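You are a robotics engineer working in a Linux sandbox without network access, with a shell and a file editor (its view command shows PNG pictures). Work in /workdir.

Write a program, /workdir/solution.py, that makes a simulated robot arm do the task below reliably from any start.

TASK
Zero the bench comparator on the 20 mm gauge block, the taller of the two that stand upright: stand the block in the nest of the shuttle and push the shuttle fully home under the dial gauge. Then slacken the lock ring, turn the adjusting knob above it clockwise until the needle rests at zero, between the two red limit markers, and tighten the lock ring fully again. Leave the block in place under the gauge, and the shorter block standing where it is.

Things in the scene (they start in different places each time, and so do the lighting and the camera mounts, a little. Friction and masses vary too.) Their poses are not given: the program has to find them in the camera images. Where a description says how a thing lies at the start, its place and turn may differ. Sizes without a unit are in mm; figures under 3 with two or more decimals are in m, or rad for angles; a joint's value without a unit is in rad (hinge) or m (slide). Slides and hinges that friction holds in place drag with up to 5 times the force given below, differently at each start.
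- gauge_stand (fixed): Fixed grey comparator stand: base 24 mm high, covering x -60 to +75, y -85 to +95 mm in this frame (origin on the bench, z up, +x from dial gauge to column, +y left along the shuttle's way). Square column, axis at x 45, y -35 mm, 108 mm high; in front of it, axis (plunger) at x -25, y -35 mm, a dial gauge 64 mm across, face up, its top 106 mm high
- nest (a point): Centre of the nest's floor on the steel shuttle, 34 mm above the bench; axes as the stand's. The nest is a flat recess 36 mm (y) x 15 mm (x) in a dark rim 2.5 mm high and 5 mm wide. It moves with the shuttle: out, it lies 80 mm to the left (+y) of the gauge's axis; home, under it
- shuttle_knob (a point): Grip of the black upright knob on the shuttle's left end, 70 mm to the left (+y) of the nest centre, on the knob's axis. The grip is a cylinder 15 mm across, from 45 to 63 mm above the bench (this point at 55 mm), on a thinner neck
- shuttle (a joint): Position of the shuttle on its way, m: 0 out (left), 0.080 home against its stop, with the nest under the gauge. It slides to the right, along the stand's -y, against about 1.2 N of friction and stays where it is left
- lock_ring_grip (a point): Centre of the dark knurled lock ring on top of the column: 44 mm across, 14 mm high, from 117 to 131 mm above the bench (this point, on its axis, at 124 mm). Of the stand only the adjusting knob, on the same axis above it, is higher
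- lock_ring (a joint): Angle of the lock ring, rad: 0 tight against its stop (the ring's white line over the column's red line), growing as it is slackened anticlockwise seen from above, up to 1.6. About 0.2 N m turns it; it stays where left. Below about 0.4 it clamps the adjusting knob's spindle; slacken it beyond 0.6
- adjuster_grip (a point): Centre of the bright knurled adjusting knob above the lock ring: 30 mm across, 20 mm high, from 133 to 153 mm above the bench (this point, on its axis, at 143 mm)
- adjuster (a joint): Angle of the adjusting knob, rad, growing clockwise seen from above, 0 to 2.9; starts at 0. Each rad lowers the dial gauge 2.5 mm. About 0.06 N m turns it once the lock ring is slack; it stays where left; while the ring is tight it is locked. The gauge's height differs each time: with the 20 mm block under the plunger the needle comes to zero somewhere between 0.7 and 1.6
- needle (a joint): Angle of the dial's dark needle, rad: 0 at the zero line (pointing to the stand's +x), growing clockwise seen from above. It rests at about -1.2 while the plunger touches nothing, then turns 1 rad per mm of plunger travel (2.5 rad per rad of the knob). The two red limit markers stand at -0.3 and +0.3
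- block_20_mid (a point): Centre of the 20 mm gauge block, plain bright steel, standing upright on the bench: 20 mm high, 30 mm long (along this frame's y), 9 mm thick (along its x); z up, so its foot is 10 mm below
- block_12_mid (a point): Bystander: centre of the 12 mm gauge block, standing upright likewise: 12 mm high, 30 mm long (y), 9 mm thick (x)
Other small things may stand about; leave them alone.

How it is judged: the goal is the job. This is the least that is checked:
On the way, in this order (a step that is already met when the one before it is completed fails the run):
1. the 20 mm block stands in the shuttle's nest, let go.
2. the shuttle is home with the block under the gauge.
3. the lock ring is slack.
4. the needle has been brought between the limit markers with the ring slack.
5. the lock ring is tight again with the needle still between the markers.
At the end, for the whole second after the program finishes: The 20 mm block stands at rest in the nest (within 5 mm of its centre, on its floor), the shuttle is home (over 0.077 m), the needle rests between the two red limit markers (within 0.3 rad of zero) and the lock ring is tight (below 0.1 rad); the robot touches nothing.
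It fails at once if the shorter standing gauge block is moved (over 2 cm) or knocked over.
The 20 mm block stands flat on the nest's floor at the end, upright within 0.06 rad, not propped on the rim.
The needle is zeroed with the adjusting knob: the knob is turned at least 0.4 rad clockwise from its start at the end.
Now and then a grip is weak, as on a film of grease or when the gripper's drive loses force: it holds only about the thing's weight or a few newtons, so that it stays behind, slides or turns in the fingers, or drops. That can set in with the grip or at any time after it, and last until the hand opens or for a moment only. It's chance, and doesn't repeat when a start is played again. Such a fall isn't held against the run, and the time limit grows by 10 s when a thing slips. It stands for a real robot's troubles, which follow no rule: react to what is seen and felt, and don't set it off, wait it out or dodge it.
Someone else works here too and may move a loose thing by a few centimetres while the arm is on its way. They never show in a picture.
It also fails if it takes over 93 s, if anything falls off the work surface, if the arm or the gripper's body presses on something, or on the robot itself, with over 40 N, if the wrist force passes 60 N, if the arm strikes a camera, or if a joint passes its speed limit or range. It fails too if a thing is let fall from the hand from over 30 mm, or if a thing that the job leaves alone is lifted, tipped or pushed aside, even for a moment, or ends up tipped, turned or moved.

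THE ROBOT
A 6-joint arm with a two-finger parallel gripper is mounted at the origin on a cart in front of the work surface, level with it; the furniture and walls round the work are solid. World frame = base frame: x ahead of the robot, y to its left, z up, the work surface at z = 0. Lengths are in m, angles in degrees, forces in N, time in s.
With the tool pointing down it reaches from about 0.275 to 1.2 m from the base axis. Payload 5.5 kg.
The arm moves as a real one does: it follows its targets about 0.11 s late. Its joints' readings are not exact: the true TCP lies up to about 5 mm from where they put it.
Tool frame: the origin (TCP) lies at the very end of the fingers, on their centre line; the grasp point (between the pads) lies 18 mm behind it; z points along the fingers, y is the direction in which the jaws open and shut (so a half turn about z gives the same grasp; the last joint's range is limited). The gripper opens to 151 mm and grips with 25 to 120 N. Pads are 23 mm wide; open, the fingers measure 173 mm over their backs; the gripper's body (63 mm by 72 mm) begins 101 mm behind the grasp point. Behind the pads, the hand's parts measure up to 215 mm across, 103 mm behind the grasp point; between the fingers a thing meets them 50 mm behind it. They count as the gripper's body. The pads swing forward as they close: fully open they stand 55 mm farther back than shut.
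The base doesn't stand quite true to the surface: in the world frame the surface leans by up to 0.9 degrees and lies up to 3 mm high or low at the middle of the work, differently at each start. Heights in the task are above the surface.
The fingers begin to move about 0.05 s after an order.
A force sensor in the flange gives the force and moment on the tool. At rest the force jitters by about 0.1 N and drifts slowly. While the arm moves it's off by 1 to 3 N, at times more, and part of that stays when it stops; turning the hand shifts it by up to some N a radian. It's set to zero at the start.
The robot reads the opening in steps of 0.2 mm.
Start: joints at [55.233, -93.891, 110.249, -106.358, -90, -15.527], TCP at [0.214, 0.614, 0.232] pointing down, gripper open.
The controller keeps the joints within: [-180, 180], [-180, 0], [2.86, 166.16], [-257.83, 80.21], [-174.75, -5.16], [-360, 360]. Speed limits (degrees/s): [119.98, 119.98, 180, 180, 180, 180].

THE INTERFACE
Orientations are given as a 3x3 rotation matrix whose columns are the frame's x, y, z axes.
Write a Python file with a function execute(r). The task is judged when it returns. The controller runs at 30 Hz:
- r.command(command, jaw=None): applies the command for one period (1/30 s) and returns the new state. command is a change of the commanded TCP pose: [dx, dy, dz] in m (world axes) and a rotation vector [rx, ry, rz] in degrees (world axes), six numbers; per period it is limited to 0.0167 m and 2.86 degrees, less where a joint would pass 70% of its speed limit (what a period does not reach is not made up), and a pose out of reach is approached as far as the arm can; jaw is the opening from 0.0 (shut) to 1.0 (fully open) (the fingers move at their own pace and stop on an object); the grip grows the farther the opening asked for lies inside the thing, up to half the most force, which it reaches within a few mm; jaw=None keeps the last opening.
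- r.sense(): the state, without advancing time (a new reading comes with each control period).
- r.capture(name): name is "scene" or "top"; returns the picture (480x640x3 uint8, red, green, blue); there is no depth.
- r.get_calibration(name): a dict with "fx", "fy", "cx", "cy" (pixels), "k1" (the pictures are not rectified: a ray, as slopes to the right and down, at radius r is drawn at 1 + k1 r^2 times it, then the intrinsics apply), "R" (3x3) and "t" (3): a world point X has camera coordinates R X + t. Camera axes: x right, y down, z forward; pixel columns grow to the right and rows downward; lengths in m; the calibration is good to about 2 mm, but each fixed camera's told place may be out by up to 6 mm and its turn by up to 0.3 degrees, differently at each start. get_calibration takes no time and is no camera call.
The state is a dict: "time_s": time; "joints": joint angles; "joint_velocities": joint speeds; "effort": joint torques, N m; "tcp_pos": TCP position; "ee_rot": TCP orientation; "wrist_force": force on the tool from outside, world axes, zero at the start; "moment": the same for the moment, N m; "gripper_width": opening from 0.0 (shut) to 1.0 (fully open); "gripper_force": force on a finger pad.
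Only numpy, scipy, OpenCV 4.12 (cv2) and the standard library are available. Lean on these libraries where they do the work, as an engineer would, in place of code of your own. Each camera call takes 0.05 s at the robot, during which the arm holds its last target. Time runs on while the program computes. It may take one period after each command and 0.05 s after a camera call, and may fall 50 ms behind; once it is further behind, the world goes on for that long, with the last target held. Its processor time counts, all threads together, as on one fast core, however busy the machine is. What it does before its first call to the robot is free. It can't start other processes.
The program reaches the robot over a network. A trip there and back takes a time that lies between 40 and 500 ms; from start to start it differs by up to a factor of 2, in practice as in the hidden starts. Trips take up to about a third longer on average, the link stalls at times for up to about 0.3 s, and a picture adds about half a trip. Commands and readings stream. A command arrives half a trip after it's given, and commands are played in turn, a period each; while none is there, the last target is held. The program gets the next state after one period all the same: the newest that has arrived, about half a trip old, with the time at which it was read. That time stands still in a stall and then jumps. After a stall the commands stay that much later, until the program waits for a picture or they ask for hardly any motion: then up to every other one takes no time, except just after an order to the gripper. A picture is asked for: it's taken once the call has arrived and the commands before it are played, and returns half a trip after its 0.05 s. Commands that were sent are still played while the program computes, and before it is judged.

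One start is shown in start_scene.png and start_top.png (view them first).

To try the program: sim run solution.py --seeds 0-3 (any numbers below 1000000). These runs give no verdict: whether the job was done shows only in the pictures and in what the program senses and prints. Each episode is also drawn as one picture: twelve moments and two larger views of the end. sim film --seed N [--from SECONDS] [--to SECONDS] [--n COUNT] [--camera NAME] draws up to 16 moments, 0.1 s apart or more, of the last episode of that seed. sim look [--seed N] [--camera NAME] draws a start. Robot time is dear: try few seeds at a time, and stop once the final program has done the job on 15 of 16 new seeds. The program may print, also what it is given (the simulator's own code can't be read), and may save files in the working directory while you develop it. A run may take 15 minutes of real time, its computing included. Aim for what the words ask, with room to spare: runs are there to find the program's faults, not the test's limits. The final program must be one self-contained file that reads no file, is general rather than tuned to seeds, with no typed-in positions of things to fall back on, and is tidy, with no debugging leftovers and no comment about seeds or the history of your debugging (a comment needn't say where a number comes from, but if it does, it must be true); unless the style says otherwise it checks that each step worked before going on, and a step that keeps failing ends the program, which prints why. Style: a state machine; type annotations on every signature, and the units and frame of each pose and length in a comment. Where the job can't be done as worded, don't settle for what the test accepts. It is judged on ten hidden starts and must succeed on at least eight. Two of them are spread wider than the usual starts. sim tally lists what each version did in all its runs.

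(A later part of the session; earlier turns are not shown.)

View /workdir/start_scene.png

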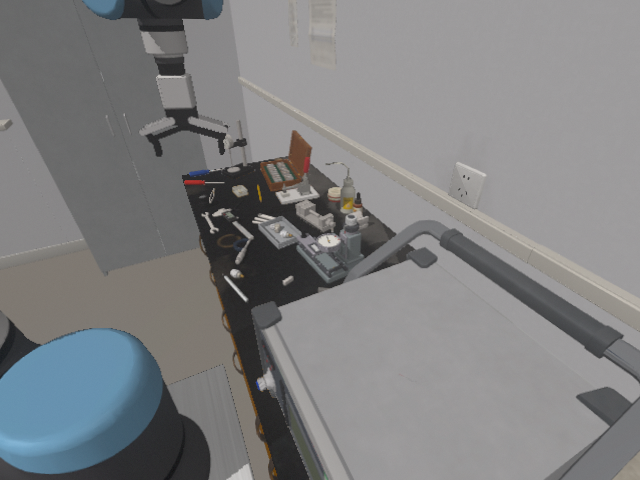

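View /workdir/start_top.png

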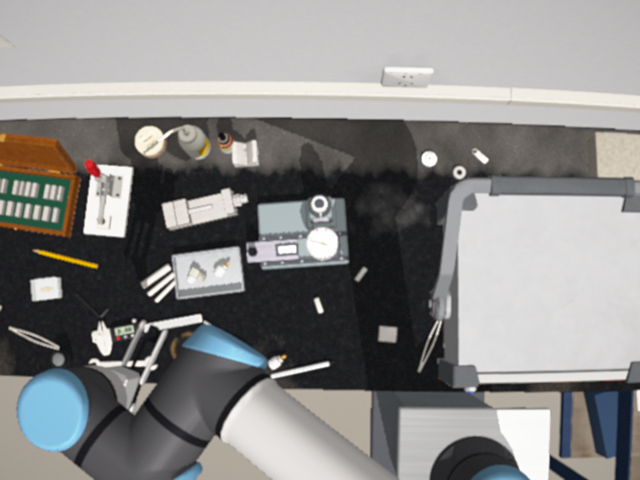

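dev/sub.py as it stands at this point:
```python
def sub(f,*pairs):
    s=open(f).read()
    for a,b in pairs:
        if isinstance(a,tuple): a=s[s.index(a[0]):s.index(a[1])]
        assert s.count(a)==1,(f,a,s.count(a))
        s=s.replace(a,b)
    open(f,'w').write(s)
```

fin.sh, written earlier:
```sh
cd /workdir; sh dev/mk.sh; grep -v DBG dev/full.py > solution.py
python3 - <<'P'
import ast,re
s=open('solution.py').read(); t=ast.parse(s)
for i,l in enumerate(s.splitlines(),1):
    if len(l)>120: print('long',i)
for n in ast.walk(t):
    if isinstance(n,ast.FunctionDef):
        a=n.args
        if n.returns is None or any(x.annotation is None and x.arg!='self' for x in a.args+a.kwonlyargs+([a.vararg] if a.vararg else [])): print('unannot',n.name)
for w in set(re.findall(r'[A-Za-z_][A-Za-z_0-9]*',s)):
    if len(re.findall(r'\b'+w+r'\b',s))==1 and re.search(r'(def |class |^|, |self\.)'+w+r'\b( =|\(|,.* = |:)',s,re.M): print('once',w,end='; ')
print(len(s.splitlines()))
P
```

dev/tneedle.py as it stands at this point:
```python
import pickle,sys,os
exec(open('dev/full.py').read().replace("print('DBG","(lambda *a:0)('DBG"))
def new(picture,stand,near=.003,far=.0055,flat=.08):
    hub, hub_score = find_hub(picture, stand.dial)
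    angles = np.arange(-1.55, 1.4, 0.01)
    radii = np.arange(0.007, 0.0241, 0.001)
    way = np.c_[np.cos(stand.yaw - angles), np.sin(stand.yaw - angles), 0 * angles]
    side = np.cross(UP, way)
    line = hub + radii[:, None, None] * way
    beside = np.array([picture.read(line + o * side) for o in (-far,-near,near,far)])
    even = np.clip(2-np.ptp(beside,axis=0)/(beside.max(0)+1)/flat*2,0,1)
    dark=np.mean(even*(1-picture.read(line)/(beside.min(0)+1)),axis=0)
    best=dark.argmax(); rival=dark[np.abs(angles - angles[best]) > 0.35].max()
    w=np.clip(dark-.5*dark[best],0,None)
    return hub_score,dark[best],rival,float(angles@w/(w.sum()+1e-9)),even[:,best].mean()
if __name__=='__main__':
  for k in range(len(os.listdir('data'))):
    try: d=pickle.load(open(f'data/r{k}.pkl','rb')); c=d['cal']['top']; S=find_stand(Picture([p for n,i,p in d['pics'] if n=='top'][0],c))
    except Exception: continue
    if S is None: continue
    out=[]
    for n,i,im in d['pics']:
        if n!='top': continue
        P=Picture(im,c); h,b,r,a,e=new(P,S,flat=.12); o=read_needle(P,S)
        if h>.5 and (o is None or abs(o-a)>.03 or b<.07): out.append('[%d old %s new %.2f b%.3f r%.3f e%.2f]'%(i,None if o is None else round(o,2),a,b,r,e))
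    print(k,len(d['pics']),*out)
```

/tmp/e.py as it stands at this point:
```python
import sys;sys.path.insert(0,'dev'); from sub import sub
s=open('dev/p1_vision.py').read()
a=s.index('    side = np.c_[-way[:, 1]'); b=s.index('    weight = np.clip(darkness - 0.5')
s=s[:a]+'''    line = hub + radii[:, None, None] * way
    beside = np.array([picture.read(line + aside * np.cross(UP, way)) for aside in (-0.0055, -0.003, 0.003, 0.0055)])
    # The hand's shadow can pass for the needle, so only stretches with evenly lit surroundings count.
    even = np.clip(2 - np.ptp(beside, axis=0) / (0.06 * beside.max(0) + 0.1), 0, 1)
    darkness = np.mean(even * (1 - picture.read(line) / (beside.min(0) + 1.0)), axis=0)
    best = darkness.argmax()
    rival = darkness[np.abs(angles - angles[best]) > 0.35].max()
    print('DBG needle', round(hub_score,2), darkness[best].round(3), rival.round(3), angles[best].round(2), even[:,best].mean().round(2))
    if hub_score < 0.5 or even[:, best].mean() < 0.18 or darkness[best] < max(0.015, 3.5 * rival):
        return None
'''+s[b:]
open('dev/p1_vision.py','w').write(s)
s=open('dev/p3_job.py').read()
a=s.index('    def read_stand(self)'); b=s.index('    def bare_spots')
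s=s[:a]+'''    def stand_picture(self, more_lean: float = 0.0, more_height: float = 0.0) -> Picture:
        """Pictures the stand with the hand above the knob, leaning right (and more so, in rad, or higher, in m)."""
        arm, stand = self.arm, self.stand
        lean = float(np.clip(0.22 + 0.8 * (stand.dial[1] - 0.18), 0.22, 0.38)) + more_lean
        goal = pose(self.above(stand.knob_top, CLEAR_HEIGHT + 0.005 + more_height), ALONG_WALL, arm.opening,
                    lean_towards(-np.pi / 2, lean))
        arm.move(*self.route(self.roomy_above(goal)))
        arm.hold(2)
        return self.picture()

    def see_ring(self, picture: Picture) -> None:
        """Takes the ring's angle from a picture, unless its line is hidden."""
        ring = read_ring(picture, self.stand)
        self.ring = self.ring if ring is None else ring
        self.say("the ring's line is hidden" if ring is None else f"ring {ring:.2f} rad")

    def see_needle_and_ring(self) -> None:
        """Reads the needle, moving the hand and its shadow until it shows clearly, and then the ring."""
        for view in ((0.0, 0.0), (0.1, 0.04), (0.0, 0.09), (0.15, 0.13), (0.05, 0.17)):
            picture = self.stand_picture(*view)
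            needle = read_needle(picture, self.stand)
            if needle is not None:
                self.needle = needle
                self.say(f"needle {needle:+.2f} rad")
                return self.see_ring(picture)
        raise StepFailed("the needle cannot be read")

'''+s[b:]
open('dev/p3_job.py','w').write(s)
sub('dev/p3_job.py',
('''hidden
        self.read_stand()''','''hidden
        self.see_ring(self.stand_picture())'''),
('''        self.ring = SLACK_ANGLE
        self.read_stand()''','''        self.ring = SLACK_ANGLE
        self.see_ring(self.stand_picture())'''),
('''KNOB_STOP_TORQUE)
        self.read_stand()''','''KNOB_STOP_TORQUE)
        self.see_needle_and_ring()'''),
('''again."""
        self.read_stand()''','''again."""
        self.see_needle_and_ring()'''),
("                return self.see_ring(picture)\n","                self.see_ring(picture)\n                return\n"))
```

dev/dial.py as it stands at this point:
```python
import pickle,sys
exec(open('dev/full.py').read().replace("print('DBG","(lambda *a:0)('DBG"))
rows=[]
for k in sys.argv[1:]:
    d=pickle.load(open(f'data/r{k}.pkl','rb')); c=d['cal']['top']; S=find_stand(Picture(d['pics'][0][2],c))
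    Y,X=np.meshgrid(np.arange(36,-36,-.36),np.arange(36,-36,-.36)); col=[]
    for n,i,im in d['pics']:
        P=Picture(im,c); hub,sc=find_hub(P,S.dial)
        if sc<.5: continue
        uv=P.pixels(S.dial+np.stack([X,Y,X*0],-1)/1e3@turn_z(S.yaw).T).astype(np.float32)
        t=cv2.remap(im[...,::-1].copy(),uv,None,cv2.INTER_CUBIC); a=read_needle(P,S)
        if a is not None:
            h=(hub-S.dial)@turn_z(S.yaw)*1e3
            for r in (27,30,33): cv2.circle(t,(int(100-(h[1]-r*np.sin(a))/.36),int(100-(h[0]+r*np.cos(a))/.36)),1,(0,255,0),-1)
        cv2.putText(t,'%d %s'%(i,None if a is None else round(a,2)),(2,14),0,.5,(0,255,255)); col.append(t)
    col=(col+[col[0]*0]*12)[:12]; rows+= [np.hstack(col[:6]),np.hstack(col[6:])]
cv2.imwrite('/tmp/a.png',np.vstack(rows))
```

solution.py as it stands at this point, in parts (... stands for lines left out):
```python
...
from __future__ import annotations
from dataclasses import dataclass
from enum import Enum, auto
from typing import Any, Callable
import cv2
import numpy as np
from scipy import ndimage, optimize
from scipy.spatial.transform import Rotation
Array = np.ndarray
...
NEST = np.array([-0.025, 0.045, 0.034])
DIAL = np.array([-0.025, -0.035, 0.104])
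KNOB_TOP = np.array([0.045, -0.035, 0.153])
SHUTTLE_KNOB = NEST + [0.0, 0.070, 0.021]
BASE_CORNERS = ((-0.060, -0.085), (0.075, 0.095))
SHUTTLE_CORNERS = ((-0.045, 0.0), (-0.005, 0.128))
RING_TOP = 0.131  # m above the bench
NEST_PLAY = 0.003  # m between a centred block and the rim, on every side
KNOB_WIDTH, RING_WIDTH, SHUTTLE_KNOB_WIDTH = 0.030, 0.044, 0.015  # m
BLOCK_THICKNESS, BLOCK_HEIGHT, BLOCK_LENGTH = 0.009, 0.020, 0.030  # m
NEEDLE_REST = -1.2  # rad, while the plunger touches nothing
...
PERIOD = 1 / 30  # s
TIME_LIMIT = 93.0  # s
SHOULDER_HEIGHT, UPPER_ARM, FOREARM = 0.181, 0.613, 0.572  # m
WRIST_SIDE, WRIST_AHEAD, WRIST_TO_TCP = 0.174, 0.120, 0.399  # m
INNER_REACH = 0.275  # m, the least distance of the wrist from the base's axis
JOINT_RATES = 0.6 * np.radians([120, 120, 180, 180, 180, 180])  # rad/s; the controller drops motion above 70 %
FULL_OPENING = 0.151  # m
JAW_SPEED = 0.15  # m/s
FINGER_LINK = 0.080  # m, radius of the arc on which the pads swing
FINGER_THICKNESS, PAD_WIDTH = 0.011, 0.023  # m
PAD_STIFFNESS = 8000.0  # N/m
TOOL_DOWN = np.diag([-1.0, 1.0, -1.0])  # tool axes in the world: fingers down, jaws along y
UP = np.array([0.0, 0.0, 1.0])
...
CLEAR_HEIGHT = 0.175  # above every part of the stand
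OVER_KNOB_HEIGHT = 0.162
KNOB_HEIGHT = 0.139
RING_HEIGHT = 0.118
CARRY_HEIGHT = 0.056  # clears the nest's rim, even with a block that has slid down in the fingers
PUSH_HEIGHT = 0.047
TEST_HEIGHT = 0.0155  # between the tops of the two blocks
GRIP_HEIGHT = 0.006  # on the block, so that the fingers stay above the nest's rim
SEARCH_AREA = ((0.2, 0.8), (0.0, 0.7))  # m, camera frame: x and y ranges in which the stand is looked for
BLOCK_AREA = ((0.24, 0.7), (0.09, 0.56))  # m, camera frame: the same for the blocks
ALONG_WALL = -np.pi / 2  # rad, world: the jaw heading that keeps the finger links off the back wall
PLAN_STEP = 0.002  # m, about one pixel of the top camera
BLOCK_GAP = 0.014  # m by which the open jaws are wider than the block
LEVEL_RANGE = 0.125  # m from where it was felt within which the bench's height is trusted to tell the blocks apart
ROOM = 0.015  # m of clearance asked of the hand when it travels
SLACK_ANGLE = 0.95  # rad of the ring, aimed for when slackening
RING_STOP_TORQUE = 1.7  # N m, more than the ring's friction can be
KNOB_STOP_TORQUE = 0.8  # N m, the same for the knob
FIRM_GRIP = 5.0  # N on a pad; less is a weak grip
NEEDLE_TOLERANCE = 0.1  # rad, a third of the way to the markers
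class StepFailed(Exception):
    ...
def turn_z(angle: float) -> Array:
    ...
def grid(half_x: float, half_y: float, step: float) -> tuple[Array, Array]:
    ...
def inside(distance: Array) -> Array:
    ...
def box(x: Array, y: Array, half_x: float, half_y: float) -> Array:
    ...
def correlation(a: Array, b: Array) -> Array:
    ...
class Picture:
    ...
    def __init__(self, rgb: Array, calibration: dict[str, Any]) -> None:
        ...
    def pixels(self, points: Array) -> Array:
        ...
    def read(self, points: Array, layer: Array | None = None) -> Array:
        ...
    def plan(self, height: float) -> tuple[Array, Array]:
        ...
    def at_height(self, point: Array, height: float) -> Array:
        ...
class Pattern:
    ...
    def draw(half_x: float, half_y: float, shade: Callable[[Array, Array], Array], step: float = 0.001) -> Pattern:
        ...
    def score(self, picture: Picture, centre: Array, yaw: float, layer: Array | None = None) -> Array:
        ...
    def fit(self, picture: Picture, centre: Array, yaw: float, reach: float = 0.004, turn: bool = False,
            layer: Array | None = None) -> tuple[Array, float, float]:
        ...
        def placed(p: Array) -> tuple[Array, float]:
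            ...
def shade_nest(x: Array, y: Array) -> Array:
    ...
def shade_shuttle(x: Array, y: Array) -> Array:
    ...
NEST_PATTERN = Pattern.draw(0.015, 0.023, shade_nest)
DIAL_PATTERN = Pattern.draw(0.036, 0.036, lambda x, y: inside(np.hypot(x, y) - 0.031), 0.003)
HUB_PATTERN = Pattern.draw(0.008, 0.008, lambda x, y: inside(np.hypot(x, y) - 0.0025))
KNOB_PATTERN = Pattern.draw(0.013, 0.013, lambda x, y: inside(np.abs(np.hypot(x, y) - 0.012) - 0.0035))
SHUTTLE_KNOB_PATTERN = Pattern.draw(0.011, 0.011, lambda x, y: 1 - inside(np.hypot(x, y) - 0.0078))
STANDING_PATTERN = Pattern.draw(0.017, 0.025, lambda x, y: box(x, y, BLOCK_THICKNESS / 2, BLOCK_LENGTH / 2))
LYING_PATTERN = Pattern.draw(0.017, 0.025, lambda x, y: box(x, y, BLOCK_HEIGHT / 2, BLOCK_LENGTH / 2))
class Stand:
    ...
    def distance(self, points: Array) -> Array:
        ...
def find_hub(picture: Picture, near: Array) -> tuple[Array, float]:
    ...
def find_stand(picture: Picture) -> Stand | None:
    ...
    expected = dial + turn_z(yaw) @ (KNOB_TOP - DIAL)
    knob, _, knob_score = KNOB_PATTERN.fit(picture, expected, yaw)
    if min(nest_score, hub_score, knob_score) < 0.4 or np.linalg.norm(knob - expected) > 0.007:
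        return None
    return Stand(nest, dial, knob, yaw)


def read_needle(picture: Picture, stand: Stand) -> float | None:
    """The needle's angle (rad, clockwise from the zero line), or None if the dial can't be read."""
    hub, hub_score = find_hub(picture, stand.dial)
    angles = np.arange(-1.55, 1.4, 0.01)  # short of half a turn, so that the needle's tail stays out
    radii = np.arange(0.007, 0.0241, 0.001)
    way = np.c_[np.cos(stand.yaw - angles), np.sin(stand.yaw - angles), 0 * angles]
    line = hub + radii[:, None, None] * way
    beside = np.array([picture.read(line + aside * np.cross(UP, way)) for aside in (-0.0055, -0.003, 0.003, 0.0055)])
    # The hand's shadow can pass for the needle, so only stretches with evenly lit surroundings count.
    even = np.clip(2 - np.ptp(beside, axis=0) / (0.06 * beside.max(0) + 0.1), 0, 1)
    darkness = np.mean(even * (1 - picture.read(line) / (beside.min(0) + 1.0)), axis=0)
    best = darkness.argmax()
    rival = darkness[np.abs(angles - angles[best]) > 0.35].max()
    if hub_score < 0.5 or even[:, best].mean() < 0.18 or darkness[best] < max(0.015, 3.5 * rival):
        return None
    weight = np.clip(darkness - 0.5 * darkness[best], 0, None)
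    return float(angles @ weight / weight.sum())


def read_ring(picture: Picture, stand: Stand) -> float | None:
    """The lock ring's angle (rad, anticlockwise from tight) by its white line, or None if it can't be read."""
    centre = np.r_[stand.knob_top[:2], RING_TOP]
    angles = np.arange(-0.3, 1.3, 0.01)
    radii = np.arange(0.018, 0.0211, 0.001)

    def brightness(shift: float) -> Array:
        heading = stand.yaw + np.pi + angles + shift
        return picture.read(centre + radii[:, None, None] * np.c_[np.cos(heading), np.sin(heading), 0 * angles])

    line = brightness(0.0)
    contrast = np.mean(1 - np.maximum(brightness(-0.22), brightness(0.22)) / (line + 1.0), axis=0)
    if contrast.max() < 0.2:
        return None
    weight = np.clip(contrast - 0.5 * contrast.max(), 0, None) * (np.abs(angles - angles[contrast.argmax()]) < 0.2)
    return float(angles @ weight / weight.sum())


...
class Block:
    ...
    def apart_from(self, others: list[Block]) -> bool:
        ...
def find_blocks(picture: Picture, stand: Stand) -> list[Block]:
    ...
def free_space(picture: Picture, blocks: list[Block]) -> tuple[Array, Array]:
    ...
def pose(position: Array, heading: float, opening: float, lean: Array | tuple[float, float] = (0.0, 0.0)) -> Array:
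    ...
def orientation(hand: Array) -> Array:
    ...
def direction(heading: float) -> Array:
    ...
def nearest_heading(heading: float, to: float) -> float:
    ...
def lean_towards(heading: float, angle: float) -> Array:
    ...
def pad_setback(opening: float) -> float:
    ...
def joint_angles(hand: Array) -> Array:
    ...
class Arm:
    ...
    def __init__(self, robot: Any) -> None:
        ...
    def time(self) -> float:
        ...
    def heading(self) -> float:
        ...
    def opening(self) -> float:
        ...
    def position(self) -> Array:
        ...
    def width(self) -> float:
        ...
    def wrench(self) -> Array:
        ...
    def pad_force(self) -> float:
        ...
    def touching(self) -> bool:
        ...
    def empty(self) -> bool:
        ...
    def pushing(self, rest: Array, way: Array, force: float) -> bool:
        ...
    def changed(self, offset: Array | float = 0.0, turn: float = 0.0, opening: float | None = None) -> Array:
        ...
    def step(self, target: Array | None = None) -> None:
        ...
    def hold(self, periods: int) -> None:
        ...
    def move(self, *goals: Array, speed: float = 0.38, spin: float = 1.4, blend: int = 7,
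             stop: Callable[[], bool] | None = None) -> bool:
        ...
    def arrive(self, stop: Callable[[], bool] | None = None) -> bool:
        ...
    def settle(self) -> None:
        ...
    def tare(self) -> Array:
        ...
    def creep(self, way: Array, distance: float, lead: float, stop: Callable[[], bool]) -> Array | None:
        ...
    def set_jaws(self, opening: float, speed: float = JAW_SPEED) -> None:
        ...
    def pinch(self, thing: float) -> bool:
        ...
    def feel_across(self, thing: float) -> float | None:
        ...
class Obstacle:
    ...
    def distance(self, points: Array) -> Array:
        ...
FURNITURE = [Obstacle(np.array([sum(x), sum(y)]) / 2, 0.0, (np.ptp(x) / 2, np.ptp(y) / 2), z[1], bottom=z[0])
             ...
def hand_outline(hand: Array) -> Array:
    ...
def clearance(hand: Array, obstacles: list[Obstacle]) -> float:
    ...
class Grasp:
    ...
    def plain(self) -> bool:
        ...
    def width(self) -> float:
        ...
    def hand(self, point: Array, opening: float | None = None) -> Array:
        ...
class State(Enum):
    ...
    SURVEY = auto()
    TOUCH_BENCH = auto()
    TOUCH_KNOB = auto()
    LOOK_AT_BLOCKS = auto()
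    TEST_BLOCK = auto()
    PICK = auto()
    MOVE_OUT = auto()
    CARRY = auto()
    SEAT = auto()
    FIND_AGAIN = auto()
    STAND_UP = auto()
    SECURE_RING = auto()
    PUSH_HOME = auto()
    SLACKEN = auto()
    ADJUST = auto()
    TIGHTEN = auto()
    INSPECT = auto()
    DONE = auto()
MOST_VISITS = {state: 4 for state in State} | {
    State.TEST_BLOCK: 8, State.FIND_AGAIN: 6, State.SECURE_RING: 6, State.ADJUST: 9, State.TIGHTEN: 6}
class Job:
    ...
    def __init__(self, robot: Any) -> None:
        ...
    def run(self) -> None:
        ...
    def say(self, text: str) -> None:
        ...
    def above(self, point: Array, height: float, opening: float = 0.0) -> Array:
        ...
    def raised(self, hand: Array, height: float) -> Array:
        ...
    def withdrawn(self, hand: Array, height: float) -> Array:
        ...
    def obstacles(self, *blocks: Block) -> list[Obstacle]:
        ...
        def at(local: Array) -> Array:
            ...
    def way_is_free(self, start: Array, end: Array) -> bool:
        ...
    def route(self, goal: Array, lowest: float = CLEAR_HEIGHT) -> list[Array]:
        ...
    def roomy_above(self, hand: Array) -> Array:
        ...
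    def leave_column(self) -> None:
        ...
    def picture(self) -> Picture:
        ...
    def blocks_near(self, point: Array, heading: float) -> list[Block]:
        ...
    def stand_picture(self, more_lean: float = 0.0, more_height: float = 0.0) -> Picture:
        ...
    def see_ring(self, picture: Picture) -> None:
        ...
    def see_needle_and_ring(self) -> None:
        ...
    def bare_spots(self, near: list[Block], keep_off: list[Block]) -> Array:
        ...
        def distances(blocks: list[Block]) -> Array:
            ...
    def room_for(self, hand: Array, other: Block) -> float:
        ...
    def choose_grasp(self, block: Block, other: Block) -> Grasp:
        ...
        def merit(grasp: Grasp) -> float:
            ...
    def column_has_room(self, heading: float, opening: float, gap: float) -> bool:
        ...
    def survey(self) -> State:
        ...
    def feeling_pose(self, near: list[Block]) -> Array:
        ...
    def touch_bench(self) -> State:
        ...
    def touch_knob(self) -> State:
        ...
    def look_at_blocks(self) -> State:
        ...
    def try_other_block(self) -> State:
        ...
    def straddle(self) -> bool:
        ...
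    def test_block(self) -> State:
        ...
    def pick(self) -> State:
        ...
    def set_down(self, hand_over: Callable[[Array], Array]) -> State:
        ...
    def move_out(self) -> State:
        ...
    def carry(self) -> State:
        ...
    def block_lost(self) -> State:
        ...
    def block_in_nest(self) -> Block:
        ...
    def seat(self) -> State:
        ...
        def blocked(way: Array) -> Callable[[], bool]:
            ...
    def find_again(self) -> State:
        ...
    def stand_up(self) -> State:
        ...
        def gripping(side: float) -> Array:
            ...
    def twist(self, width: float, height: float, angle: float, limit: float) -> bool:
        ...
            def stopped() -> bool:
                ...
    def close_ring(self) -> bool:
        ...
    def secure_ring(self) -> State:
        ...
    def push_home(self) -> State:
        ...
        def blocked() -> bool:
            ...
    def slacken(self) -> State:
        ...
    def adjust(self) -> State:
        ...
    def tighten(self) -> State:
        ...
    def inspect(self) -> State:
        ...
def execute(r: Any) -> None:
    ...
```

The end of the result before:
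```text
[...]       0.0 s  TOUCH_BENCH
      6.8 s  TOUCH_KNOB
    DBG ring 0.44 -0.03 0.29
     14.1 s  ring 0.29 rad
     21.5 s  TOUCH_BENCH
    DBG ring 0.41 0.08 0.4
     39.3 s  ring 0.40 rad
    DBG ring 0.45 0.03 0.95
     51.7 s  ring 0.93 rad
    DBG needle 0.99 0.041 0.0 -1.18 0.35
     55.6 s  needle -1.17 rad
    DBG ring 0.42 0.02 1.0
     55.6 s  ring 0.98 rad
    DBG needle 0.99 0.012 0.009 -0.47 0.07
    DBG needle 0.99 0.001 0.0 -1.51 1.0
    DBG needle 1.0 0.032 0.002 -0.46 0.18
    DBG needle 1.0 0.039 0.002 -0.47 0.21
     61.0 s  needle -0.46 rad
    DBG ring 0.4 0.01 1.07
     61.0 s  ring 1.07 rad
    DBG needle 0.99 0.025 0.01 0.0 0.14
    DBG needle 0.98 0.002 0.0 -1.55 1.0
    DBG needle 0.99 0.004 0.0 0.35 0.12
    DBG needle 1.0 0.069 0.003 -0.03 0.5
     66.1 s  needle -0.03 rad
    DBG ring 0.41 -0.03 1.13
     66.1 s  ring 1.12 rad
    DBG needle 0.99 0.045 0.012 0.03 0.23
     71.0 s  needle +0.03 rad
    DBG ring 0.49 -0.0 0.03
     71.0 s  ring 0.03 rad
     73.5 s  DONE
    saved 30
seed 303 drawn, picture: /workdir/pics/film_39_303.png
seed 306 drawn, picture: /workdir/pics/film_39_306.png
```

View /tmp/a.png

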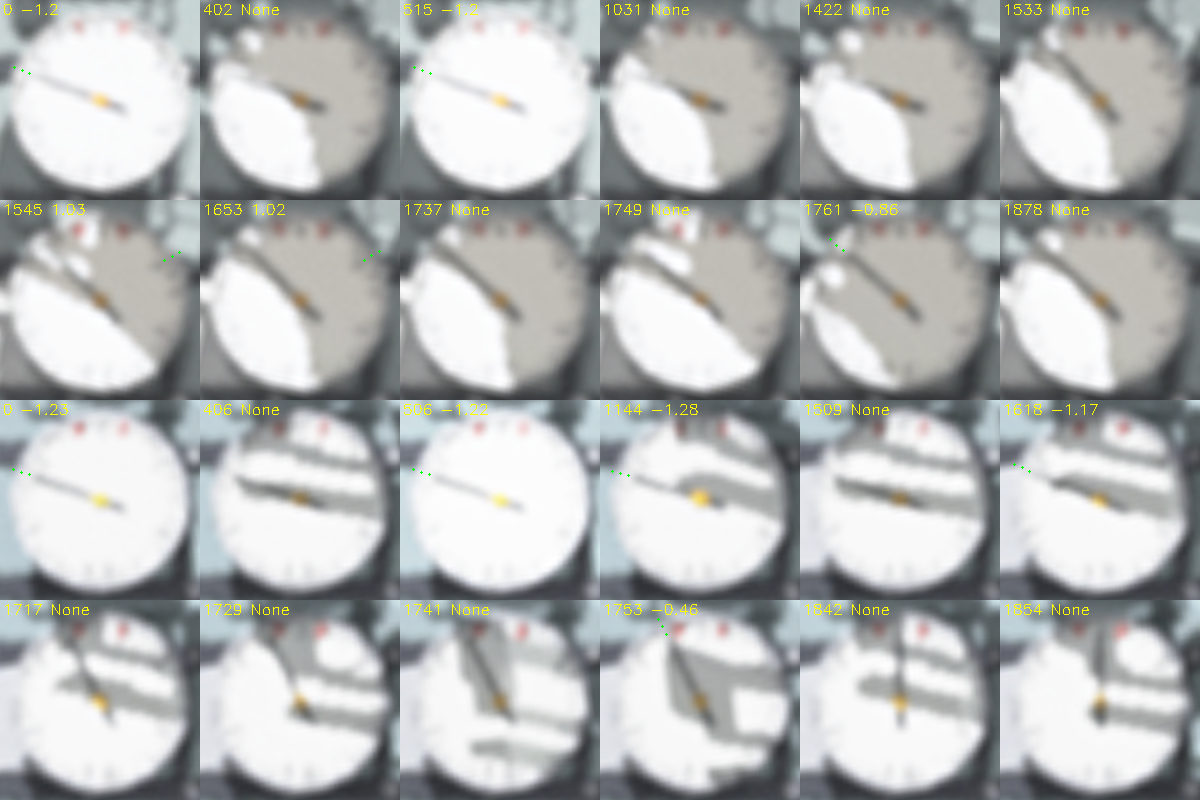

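```bash
cd /workdir; cat > dev/tneedle.py <<'EOF'
import pickle,sys,os
exec(open('solution.py').read())
A=np.arange(-1.55,1.4,.01)
def est(read,aside,radii,mode):
    way=np.c_[np.cos(A),-np.sin(A)]; side=np.c_[-way[:,1],way[:,0]]*aside
    line=radii[:,None,None]*way
    b=np.minimum(read(line+side),read(line-side)); r=1-read(line)/(b+1e-3)
    if mode=='mean': d=r.mean(0)
    elif mode=='median': d=np.median(r,0)
    elif mode=='q': d=np.sort(r,0)[len(radii)//6:len(radii)*2//3].mean(0)
    elif mode=='clip': d=np.clip(r,-.03,.08).mean(0)
    k=d.argmax(); w=np.clip(d-.5*d[k],0,None)*(abs(A-A[k])<.35)
    return A@w/(w.sum()+1e-9),d[k],d[abs(A-A[k])>.35].max()
F=np.arange(7,24.1); T=np.r_[-8:-3.9,5:21.1]; G=np.arange(6,21.1)
V={'old':(3.5,F,'mean'),'n2.5':(2.5,G,'mean'),'n2.5q':(2.5,G,'q'),'t2.5':(2.5,T,'mean'),'t2.5q':(2.5,T,'q'),'t2.5med':(2.5,T,'median'),'t2q':(2.,T,'q'),'t2':(2.,T,'mean'),'t2clip':(2.,T,'clip'),'t3q':(3.,T,'q')}
truth={27:[-1.21]*7+[-.92,-.17,.03,.03],28:[-1.22]*5+[-1.16,-.46,0,0,0],29:[-1.21]*5+[-.75,-.75,-.82,-.86,-.86,-.86,-.86,-.79,-.79,-.79,-.14,.01],30:[-1.22]*5+[-1.16]+[-.46]*4+[-.01]*5,15:[-1.21]*8+[-1.01,-1.01,-.08,-.08],12:[-1.23]*7+[-.62,.03,.03],8:[-1.23]*4+[-1.19,-.52,-.02,-.02]}
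real=[]
for k,tr in truth.items():
    d=pickle.load(open(f'data/r{k}.pkl','rb')); c=d['cal']['top']; P=[Picture(p,c) for n,i,p in d['pics']]; S=find_stand(P[0])
    for (p,t,(_,i,_)) in zip(P,tr,d['pics']):
        hub,sc=find_hub(p,S.dial)
        real.append((f'{k}/{i}',t,(lambda p,hub,R:lambda xy:p.read(hub+np.concatenate([xy,xy[...,:1]*0],-1)/1e3@R.T))(p,hub,turn_z(S.yaw))))
print('px mm',1/np.linalg.norm(p.pixels(hub+[.001,0,0])-p.pixels(hub)))
for n,v in V.items():
    R=[(nm,t,*est(f,*v)) for nm,t,f in real]
    print(n,'| bad:',*['%s e%.2f d%.3f r%.3f;'%(nm,a-t,d,r) for nm,t,a,d,r in R if abs(a-t)>.08],'| weak good:',*['%.3f/%.3f'%(d,r) for nm,t,a,d,r in R if abs(a-t)<=.08 and (d<.02 or d<3*r)])
EOF
python3 dev/tneedle.py
```

```text
px mm 1.9676767281765883
old | bad: 27/376 e1.41 d0.009 r0.008; 27/388 e0.12 d0.158 r0.006; 27/993 e0.31 d0.015 r0.007; 27/1005 e0.22 d0.060 r0.006; 27/1395 e0.31 d0.029 r0.007; 28/1413 e-0.09 d0.276 r-0.010; 28/1859 e-0.11 d0.172 r-0.018; 29/402 e0.28 d0.033 r0.007; 29/1031 e0.27 d0.035 r0.007; 29/1422 e0.24 d0.054 r0.005; 29/1545 e-0.29 d0.080 r0.015; 29/1749 e-0.14 d0.256 r0.010; 29/1990 e-0.22 d0.116 r0.015; 30/406 e-0.09 d0.250 r0.010; 30/1509 e-0.10 d0.269 r-0.004; 15/338 e-0.09 d0.138 r0.004; 15/827 e-0.10 d0.103 r0.004; 15/1199 e-0.09 d0.141 r0.004; | weak good: 0.140/0.077 0.167/0.078
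n2.5 | bad: 27/376 e1.52 d0.000 r-0.001; 27/388 e0.11 d0.087 r0.004; 27/993 e0.21 d0.003 r0.001; 27/1005 e0.16 d0.038 r0.006; 27/1395 e0.28 d0.012 r0.002; 28/1859 e-0.11 d0.140 r-0.013; 29/402 e0.26 d0.016 r0.001; 29/1031 e0.18 d0.033 r0.001; 29/1422 e0.16 d0.041 r0.001; 29/1545 e-0.18 d0.054 r0.003; 29/1749 e-0.14 d0.187 r0.002; 29/1990 e-0.18 d0.078 r0.003; 30/406 e-0.09 d0.175 r0.003; 30/1509 e-0.09 d0.189 r0.000; 30/1729 e0.10 d0.062 r-0.002; 15/338 e-0.09 d0.127 r0.000; 15/827 e-0.10 d0.111 r-0.000; 15/1199 e-0.09 d0.129 r-0.001; 15/1320 e-0.10 d0.059 r0.000; | weak good: 0.018/0.000
n2.5q | bad: 27/376 e1.21 d-0.001 r-0.002; 27/388 e0.11 d0.083 r0.003; 27/993 e1.21 d-0.000 r-0.001; 27/1005 e0.15 d0.030 r0.004; 27/1395 e1.26 d0.000 r-0.002; 28/377 e-0.08 d0.189 r-0.011; 28/1413 e-0.09 d0.195 r-0.011; 28/1859 e-0.11 d0.138 r-0.012; 29/402 e1.21 d-0.001 r-0.001; 29/1031 e0.23 d0.007 r0.000; 29/1422 e0.20 d0.014 r0.000; 29/1545 e-0.19 d0.045 r0.001; 29/1749 e-0.14 d0.176 r-0.000; 29/1990 e-0.18 d0.067 r0.000; 30/406 e-0.10 d0.163 r-0.010; 30/1509 e-0.10 d0.179 r-0.002; 30/1729 e0.12 d0.059 r-0.001; 15/338 e-0.09 d0.109 r0.000; 15/827 e-0.10 d0.092 r-0.000; 15/1199 e-0.09 d0.110 r-0.001; | weak good: 0.020/-0.015 0.019/-0.016 0.020/0.000 0.016/0.000 0.019/0.000
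t2.5 | bad: 27/376 e0.08 d0.016 r-0.006; 27/388 e0.10 d0.094 r-0.001; 27/993 e0.12 d0.044 r-0.006; 27/1005 e0.11 d0.048 r0.000; 27/1395 e0.17 d0.030 r-0.004; 28/1413 e-0.08 d0.191 r-0.004; 28/1859 e-0.10 d0.138 r-0.049; 29/402 e0.18 d0.045 r0.002; 29/1031 e0.14 d0.061 r-0.004; 29/1422 e0.14 d0.071 r-0.006; 29/1545 e-0.15 d0.066 r0.003; 29/1749 e-0.13 d0.149 r0.001; 29/1990 e-0.15 d0.087 r0.003; 30/406 e-0.09 d0.170 r0.001; 30/1509 e-0.09 d0.184 r0.001; 30/1729 e0.09 d0.058 r-0.045; | weak good: 0.020/-0.013 0.019/-0.006
t2.5q | bad: 27/376 e1.21 d-0.003 r-0.004; 27/388 e0.11 d0.089 r-0.001; 27/993 e0.18 d0.002 r-0.004; 27/1005 e0.14 d0.041 r0.000; 27/1395 e1.21 d-0.002 r-0.005; 28/377 e-0.08 d0.173 r-0.009; 28/1413 e-0.09 d0.180 r-0.006; 28/1526 e1.16 d-0.011 r-0.027; 28/1859 e-0.10 d0.139 r-0.054; 29/402 e0.23 d0.007 r-0.001; 29/1031 e0.17 d0.029 r-0.005; 29/1422 e0.16 d0.037 r-0.005; 29/1545 e-0.16 d0.055 r0.000; 29/1749 e-0.13 d0.151 r-0.001; 29/1990 e-0.17 d0.076 r-0.001; 30/406 e-0.10 d0.160 r-0.007; 30/1509 e-0.10 d0.174 r-0.001; 30/1618 e1.16 d-0.010 r-0.024; 30/1729 e0.11 d0.053 r-0.044; 15/338 e-0.08 d0.111 r-0.000; 15/827 e-0.09 d0.099 r-0.001; 15/1199 e-0.08 d0.110 r-0.001; | weak good: 0.017/0.000 0.020/0.000
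t2.5med | bad: 27/388 e0.11 d0.096 r0.002; 27/993 e0.15 d0.065 r0.000; 27/1005 e0.13 d0.054 r0.004; 27/1395 e0.16 d0.046 r-0.000; 28/1859 e-0.09 d0.146 r-0.012; 29/402 e0.17 d0.041 r-0.000; 29/1031 e0.16 d0.072 r0.001; 29/1422 e0.16 d0.070 r-0.001; 29/1545 e-0.18 d0.091 r0.001; 29/1749 e-0.14 d0.171 r0.001; 29/1990 e-0.18 d0.101 r0.000; 30/406 e-0.09 d0.170 r-0.002; 30/1509 e-0.09 d0.185 r0.002; 30/1729 e0.12 d0.066 r-0.000; 15/338 e-0.09 d0.119 r0.000; 15/827 e-0.09 d0.109 r0.000; 15/1199 e-0.09 d0.116 r0.000; 15/1320 e-0.09 d0.081 r0.000; | weak good: 0.015/-0.008 0.015/-0.003 0.019/0.000
t2q | bad: 27/376 e1.21 d-0.003 r-0.005; 27/388 e0.10 d0.061 r-0.000; 27/993 e1.21 d-0.001 r-0.004; 27/1005 e0.13 d0.026 r0.000; 27/1395 e1.21 d-0.003 r-0.008; 28/1413 e-0.08 d0.126 r-0.003; 28/1526 e1.16 d-0.009 r-0.025; 28/1859 e-0.09 d0.096 r-0.035; 29/402 e0.16 d0.000 r-0.001; 29/1031 e0.15 d0.018 r-0.004; 29/1422 e0.15 d0.027 r-0.003; 29/1545 e-0.16 d0.028 r-0.000; 29/1749 e-0.13 d0.106 r-0.001; 29/1990 e-0.16 d0.050 r-0.001; 30/406 e-0.09 d0.105 r-0.006; 30/1509 e-0.10 d0.120 r-0.001; 30/1618 e1.16 d-0.009 r-0.033; 30/1729 e0.11 d0.033 r-0.035; 15/827 e-0.08 d0.066 r-0.001; | weak good: 0.019/-0.019 0.020/0.000 0.019/0.000 0.016/0.000 0.016/0.000 0.018/0.000 0.018/0.000 0.013/0.000 0.015/0.000
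t2 | bad: 27/388 e0.09 d0.064 r-0.000; 27/993 e0.11 d0.032 r-0.004; 27/1005 e0.11 d0.032 r0.000; 27/1395 e0.15 d0.020 r-0.003; 28/1526 e1.16 d-0.010 r-0.018; 28/1859 e-0.09 d0.101 r-0.031; 29/402 e0.16 d0.030 r0.002; 29/1031 e0.12 d0.043 r-0.004; 29/1422 e0.12 d0.051 r-0.004; 29/1545 e-0.14 d0.039 r0.003; 29/1749 e-0.13 d0.102 r0.000; 29/1990 e-0.15 d0.056 r0.003; 30/406 e-0.09 d0.117 r0.001; 30/1509 e-0.09 d0.130 r0.000; 30/1618 e1.16 d-0.005 r-0.020; 30/1729 e0.09 d0.032 r-0.036; | weak good: 0.009/-0.005 0.018/0.000 0.018/0.000 0.016/0.000 0.017/0.000
t2clip | bad: 27/376 e0.15 d0.018 r-0.005; 27/388 e0.10 d0.062 r-0.000; 27/993 e0.12 d0.029 r-0.004; 27/1005 e0.12 d0.032 r0.001; 27/1395 e0.16 d0.022 r-0.003; 28/377 e-0.08 d0.080 r-0.003; 28/1413 e-0.09 d0.080 r-0.002; 28/1859 e-0.10 d0.077 r-0.009; 29/402 e0.17 d0.024 r0.002; 29/1031 e0.14 d0.034 r-0.004; 29/1422 e0.13 d0.039 r-0.004; 29/1545 e-0.16 d0.040 r0.003; 29/1749 e-0.13 d0.064 r0.000; 29/1990 e-0.15 d0.051 r0.003; 30/406 e-0.10 d0.080 r0.001; 30/1509 e-0.10 d0.080 r0.000; 30/1729 e0.10 d0.036 r-0.009; | weak good: 0.011/-0.007 0.010/-0.005 0.018/0.000 0.018/0.000 0.016/0.000 0.017/0.000
t3q | bad: 27/376 e1.21 d-0.005 r-0.007; 27/388 e0.11 d0.120 r-0.000; 27/993 e0.22 d0.008 r-0.005; 27/1005 e0.15 d0.050 r-0.000; 27/1395 e0.30 d0.006 r-0.006; 28/377 e-0.09 d0.226 r-0.009; 28/1413 e-0.09 d0.231 r-0.007; 28/1859 e-0.11 d0.166 r-0.079; 29/402 e0.26 d0.013 r-0.002; 29/1031 e0.19 d0.037 r-0.005; 29/1422 e0.17 d0.045 r-0.005; 29/1545 e-0.18 d0.083 r-0.000; 29/1749 e-0.13 d0.187 r-0.001; 29/1990 e-0.18 d0.106 r-0.001; 30/406 e-0.10 d0.211 r-0.005; 30/1509 e-0.10 d0.225 r-0.003; 30/1729 e0.11 d0.069 r-0.052; 15/338 e-0.09 d0.134 r-0.000; 15/827 e-0.09 d0.126 r-0.001; 15/1199 e-0.09 d0.136 r-0.001; 15/1320 e-0.08 d0.071 r-0.001; | weak good: 0.007/-0.014 0.012/-0.010 0.020/0.000
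```

```bash
cd /workdir; cat > /tmp/e.py <<'EOF'
s=open('dev/p1_vision.py').read()
a=s.index('def read_needle'); b=s.index('def read_ring')
s=s[:a]+'''def read_needle(picture: Picture, stand: Stand) -> tuple[float, bool] | None:
    """The needle's angle (rad, clockwise from the zero line) and whether that is exact; None if it can't be read.

    A shadow's edge that runs along the needle puts the reading out by up to 0.2 rad.
    """
    hub, hub_score = find_hub(picture, stand.dial)
    angles = np.arange(-1.55, 1.4, 0.01)
    radii = np.r_[-8:-3, 5:22] * 0.001  # m from the hub, along the needle's tail and its pointer
    way = np.c_[np.cos(stand.yaw - angles), np.sin(stand.yaw - angles), 0 * angles]
    line = hub + radii[:, None, None] * way
    beside = np.array([picture.read(line + aside * np.cross(UP, way)) for aside in (-0.0025, 0.0025, -0.005, 0.005)])
    darkness = np.mean(1 - picture.read(line) / (beside[:2].min(0) + 0.01), axis=0)
    best = darkness.argmax()
    rival = darkness[np.abs(angles - angles[best]) > 0.35].max()
    unevenness = np.mean(np.ptp(beside[..., best], axis=0) / (beside[..., best].max(0) + 0.01))
    print('DBG needle', round(hub_score,2), darkness[best].round(3), rival.round(3), angles[best].round(2), unevenness.round(2))
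    if hub_score < 0.5 or darkness[best] < max(0.012, 2 * rival):
        return None
    weight = np.clip(darkness - 0.5 * darkness[best], 0, None)
    return float(angles @ weight / weight.sum()), bool(unevenness < 0.13)


'''+s[b:]
open('dev/p1_vision.py','w').write(s)
EOF
python3 /tmp/e.py; sh dev/fin.sh >/dev/null; python3 - <<'EOF'
import pickle,numpy as np,os,re
src=open('solution.py').read().replace('bool(unevenness < 0.13)','unevenness')
exec(src)
truth=eval(re.search(r'^truth=(.*)$',open('dev/tneedle.py').read(),re.M)[1])
E=[]
for k in range(1,31):
    d=pickle.load(open(f'data/r{k}.pkl','rb')); c=d['cal']['top']; P=[Picture(p,c) for n,i,p in d['pics'] if n=='top']; S=find_stand(P[0])
    R=[read_needle(p,S) for p in P]
    print(k,*['None' if a is None else '%.2f'%a[0]+('(%.2f)'%a[1] if a[1]>.07 else '') for a in R])
    if k in truth: E+=[(round(a[1],2),round(abs(a[0]-t),2)) for a,t in zip(R,truth[k]) if a and a[1]>.06]
print(*['%.2f:%.2f'%e for e in sorted(E)])
EOF
```

```text
1 -1.21 -1.21 -1.21 -1.21 -1.21
2 -1.21 -1.21 -1.22 -1.21 -1.20(0.17) -1.21(0.12) -1.17(0.13) -0.63(0.12) -0.28(0.12) -0.12(0.13) -0.05(0.12) -0.04(0.13)
3 -1.21 -1.21 -1.22 -1.21 -1.22 -1.22 -1.21 -1.21 -1.22
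4 -1.23 -1.23 -1.23 -1.23 -1.23 -1.23 -1.23 -1.23 -1.23
5 -1.22 -1.22 -1.22 -1.22
6 -1.23 -1.23 None -1.23
7 -1.22 -1.22 -1.22 -1.22
8 -1.22 -1.22 -1.23 -1.23 -1.18 -0.52 -0.02 -0.02
9 -1.23 -1.23 -1.23 -1.23 -0.82 -0.06 -0.06
10 -1.22 -1.22 -1.22 -1.22 -0.98 -0.13 0.01 0.01
11 -1.22 -1.22 None -1.24(0.13) -1.24(0.13) -0.81(0.12) -0.04(0.12) -0.04(0.12)
12 -1.23 -1.23 -1.24(0.09) -1.23 -1.23(0.07) -1.20(0.11) -1.22(0.08) -0.60(0.16) 0.03(0.12) 0.04(0.12)
13 -1.22 -1.22 -1.22 -1.22
14 -1.21 -1.21 -1.21
15 -1.22 -1.29(0.24) -1.22(0.19) -1.21 -1.29(0.24) -1.22(0.19) -1.29(0.24) -1.22(0.19) -1.07(0.20) -1.03(0.21) -0.09(0.10) -0.09(0.11)
16 -1.23 -1.23 -1.23 -1.23 -1.23 -1.23(0.08) -0.77 -0.04 -0.03
17 -1.21 -1.20 -1.21 -1.20 -1.21 -1.03 -0.14 0.03 0.06
18 -1.22 -1.22 -1.22 -1.22 -1.22 -1.22 -1.22 -1.10 -0.14 0.04 0.04
19 -1.21 -1.21 -1.21 None None -1.21 -1.21 -1.22 -0.72 -0.02 -0.01
20 -1.23 -1.23 -1.23 -1.23 -1.23 -1.23 -1.23 -1.23 -0.93 -0.05 -0.05
21 -1.21 -1.21 -1.21
22 -1.21 -1.22(0.12) -1.21 -1.21 1.24(0.64) None -1.22(0.12) -1.22(0.12) -1.19(0.13) -0.49(0.11) -0.01(0.11)
23 -1.21 -1.22 -1.21 -1.21 -1.21 -1.21 -1.01 -1.01 -0.07 -0.06
24 -1.22 -1.22(0.07) -1.22 -1.22(0.07) -1.24(0.07) -1.22(0.07) -1.22(0.07) -1.17 -1.17 -0.44 -0.02(0.07) -0.01 -0.01
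25 -1.21 -1.21 -1.21 -1.21 -1.21 -0.84 -0.04 -0.04
26 -1.21 -1.21 -1.21 -1.21 -1.22 -1.02 -0.09 -0.09
27 -1.21 -1.13(0.24) -1.11(0.28) -1.20 -1.09(0.24) -1.10(0.28) -1.04(0.23) -0.92(0.25) -0.17(0.16) 0.03(0.16) 0.03(0.15)
28 -1.23 -1.30(0.31) -1.22 -1.28(0.18) -1.30(0.31) -1.14(0.32) -0.46(0.24) -0.02(0.19) -0.01(0.20) -0.10(0.29)
29 -1.21 -1.03(0.22) -1.20 -1.07(0.23) -1.07(0.23) -0.76(0.21) -0.90(0.21) -0.80(0.25) -0.84(0.27) -0.99(0.26) -0.85(0.13) -0.84(0.27) -0.79(0.22) -0.94(0.22) -0.79(0.13) -0.14(0.16) 0.02(0.15)
30 -1.23 -1.31(0.31) -1.22 -1.28(0.19) -1.31(0.30) -1.14(0.32) -0.46(0.24) -0.37(0.28) -0.47(0.17) -0.47(0.19) -0.02(0.19) -0.01(0.25) -0.05(0.22) -0.04(0.18) 0.01(0.18)
0.06:0.00 0.06:0.00 0.06:0.01 0.07:0.00 0.07:0.00 0.08:0.01 0.09:0.01 0.10:0.01 0.11:0.01 0.11:0.03 0.12:0.00 0.12:0.01 0.13:0.00 0.13:0.01 0.15:0.00 0.15:0.01 0.16:0.00 0.16:0.00 0.16:0.00 0.16:0.02 0.17:0.01 0.18:0.02 0.18:0.03 0.18:0.06 0.19:0.01 0.19:0.01 0.19:0.01 0.19:0.01 0.19:0.01 0.19:0.02 0.19:0.06 0.20:0.01 0.20:0.06 0.21:0.01 0.21:0.02 0.21:0.15 0.22:0.00 0.22:0.04 0.22:0.15 0.22:0.18 0.23:0.14 0.23:0.14 0.23:0.17 0.24:0.00 0.24:0.00 0.24:0.08 0.24:0.08 0.24:0.08 0.24:0.08 0.24:0.12 0.25:0.00 0.25:0.00 0.25:0.02 0.26:0.13 0.27:0.02 0.27:0.02 0.28:0.09 0.28:0.10 0.28:0.11 0.29:0.10 0.30:0.09 0.31:0.08 0.31:0.08 0.31:0.09 0.32:0.02 0.32:0.02
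```

```bash
cd /workdir; cat > /tmp/e.py <<'EOF'
import sys;sys.path.insert(0,'dev'); from sub import sub
sub('dev/p1_vision.py',('bool(unevenness < 0.13)','bool(unevenness < 0.2)'),('if hub_score < 0.5 or darkness[best] < max(0.012, 2 * rival):','if hub_score < 0.5 or darkness[best] < max(0.012, 2 * rival) or unevenness > 0.45:'))
s=open('dev/p3_job.py').read()
a=s.index('    def see_needle_and_ring(self)'); b=s.index('    def bare_spots')
s=s[:a]+'''    def see_needle_and_ring(self) -> None:
        """Reads both; if the hand's shadow spoils a reading near zero, the hand is moved and it is taken again."""
        readings = []
        for view in ((0.0, 0.0), (0.05, 0.08), (0.15, 0.13)):
            picture = self.stand_picture(*view)
            reading = read_needle(picture, self.stand)
            if reading is None:
                continue
            angle, exact = reading
            if exact or abs(angle) > 0.35:
                readings = [angle]
                break
            readings.append(angle)
        if not readings:
            raise StepFailed("the needle cannot be read")
        self.needle = float(np.median(readings))
        self.say(f"needle {self.needle:+.2f} rad")
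        self.see_ring(picture)

'''+s[b:]
open('dev/p3_job.py','w').write(s)
EOF
python3 /tmp/e.py; sh dev/fin.sh; sed -i 's/if a is not None:/if a is not None:\n            a=a[0]/' dev/dial.py; sim run dev/x.py --seeds 306,303 2>&1 | cut -c1-220 | grep -E "seed|peaks|needle|saved|s  ring|hidden|DONE|Stop"; python3 dev/dial.py 31 32
```

View /tmp/a.png

```text
once touch_bench; once find_again; once push_home; once adjust; once look_at_blocks; once survey; once tighten; once move_out; once secure_ring; once execute; once seat; once inspect; once pick; once stand_up; once slacken; once test_block; once touch_knob; 1269
seed 306: ran (65.85 s, 0.54 s of it while the program computed)
  peaks (forces smoothed over 0.04 s; joint_speed as a share of its limit): {'wrist_N': 21.24, 'joint_speed': 0.53}; upsets: ['block_20 was moved 31 mm at 1.5 s']
     14.0 s  the ring's line is hidden
     35.9 s  ring 0.32 rad
     49.2 s  ring 0.92 rad
    DBG needle 0.95 0.142 0.003 -0.75 0.23
     53.2 s  needle -0.75 rad
     53.2 s  ring 0.99 rad
    DBG needle 0.95 0.149 -0.006 -0.05 0.16
     56.8 s  needle -0.04 rad
     56.8 s  ring 1.03 rad
    DBG needle 0.94 0.147 -0.007 -0.04 0.15
     61.6 s  needle -0.04 rad
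     61.6 s  ring 0.00 rad
     64.4 s  DONE
    saved 31
seed 303: ran (71.04 s, 0.66 s of it while the program computed)
  peaks (forces smoothed over 0.04 s; joint_speed as a share of its limit): {'wrist_N': 24.53, 'joint_speed': 0.54}
     14.3 s  ring 0.30 rad
     39.5 s  ring 0.40 rad
     51.9 s  ring 0.93 rad
    DBG needle 0.99 0.019 -0.013 -1.15 0.32
     55.7 s  needle -1.15 rad
     55.7 s  ring 0.98 rad
    DBG needle 0.99 0.06 -0.029 -0.46 0.24
     59.2 s  needle -0.46 rad
     59.2 s  ring 1.02 rad
    DBG needle 0.99 0.125 -0.039 -0.02 0.19
     62.3 s  needle -0.02 rad
     62.3 s  ring 1.07 rad
    DBG needle 0.99 0.102 0.021 0.02 0.17
     67.0 s  needle +0.01 rad
     67.0 s  ring 0.03 rad
     69.6 s  DONE
    saved 32
seed 303 drawn, picture: /workdir/pics/film_41_303.png
seed 306 drawn, picture: /workdir/pics/film_41_306.png
```

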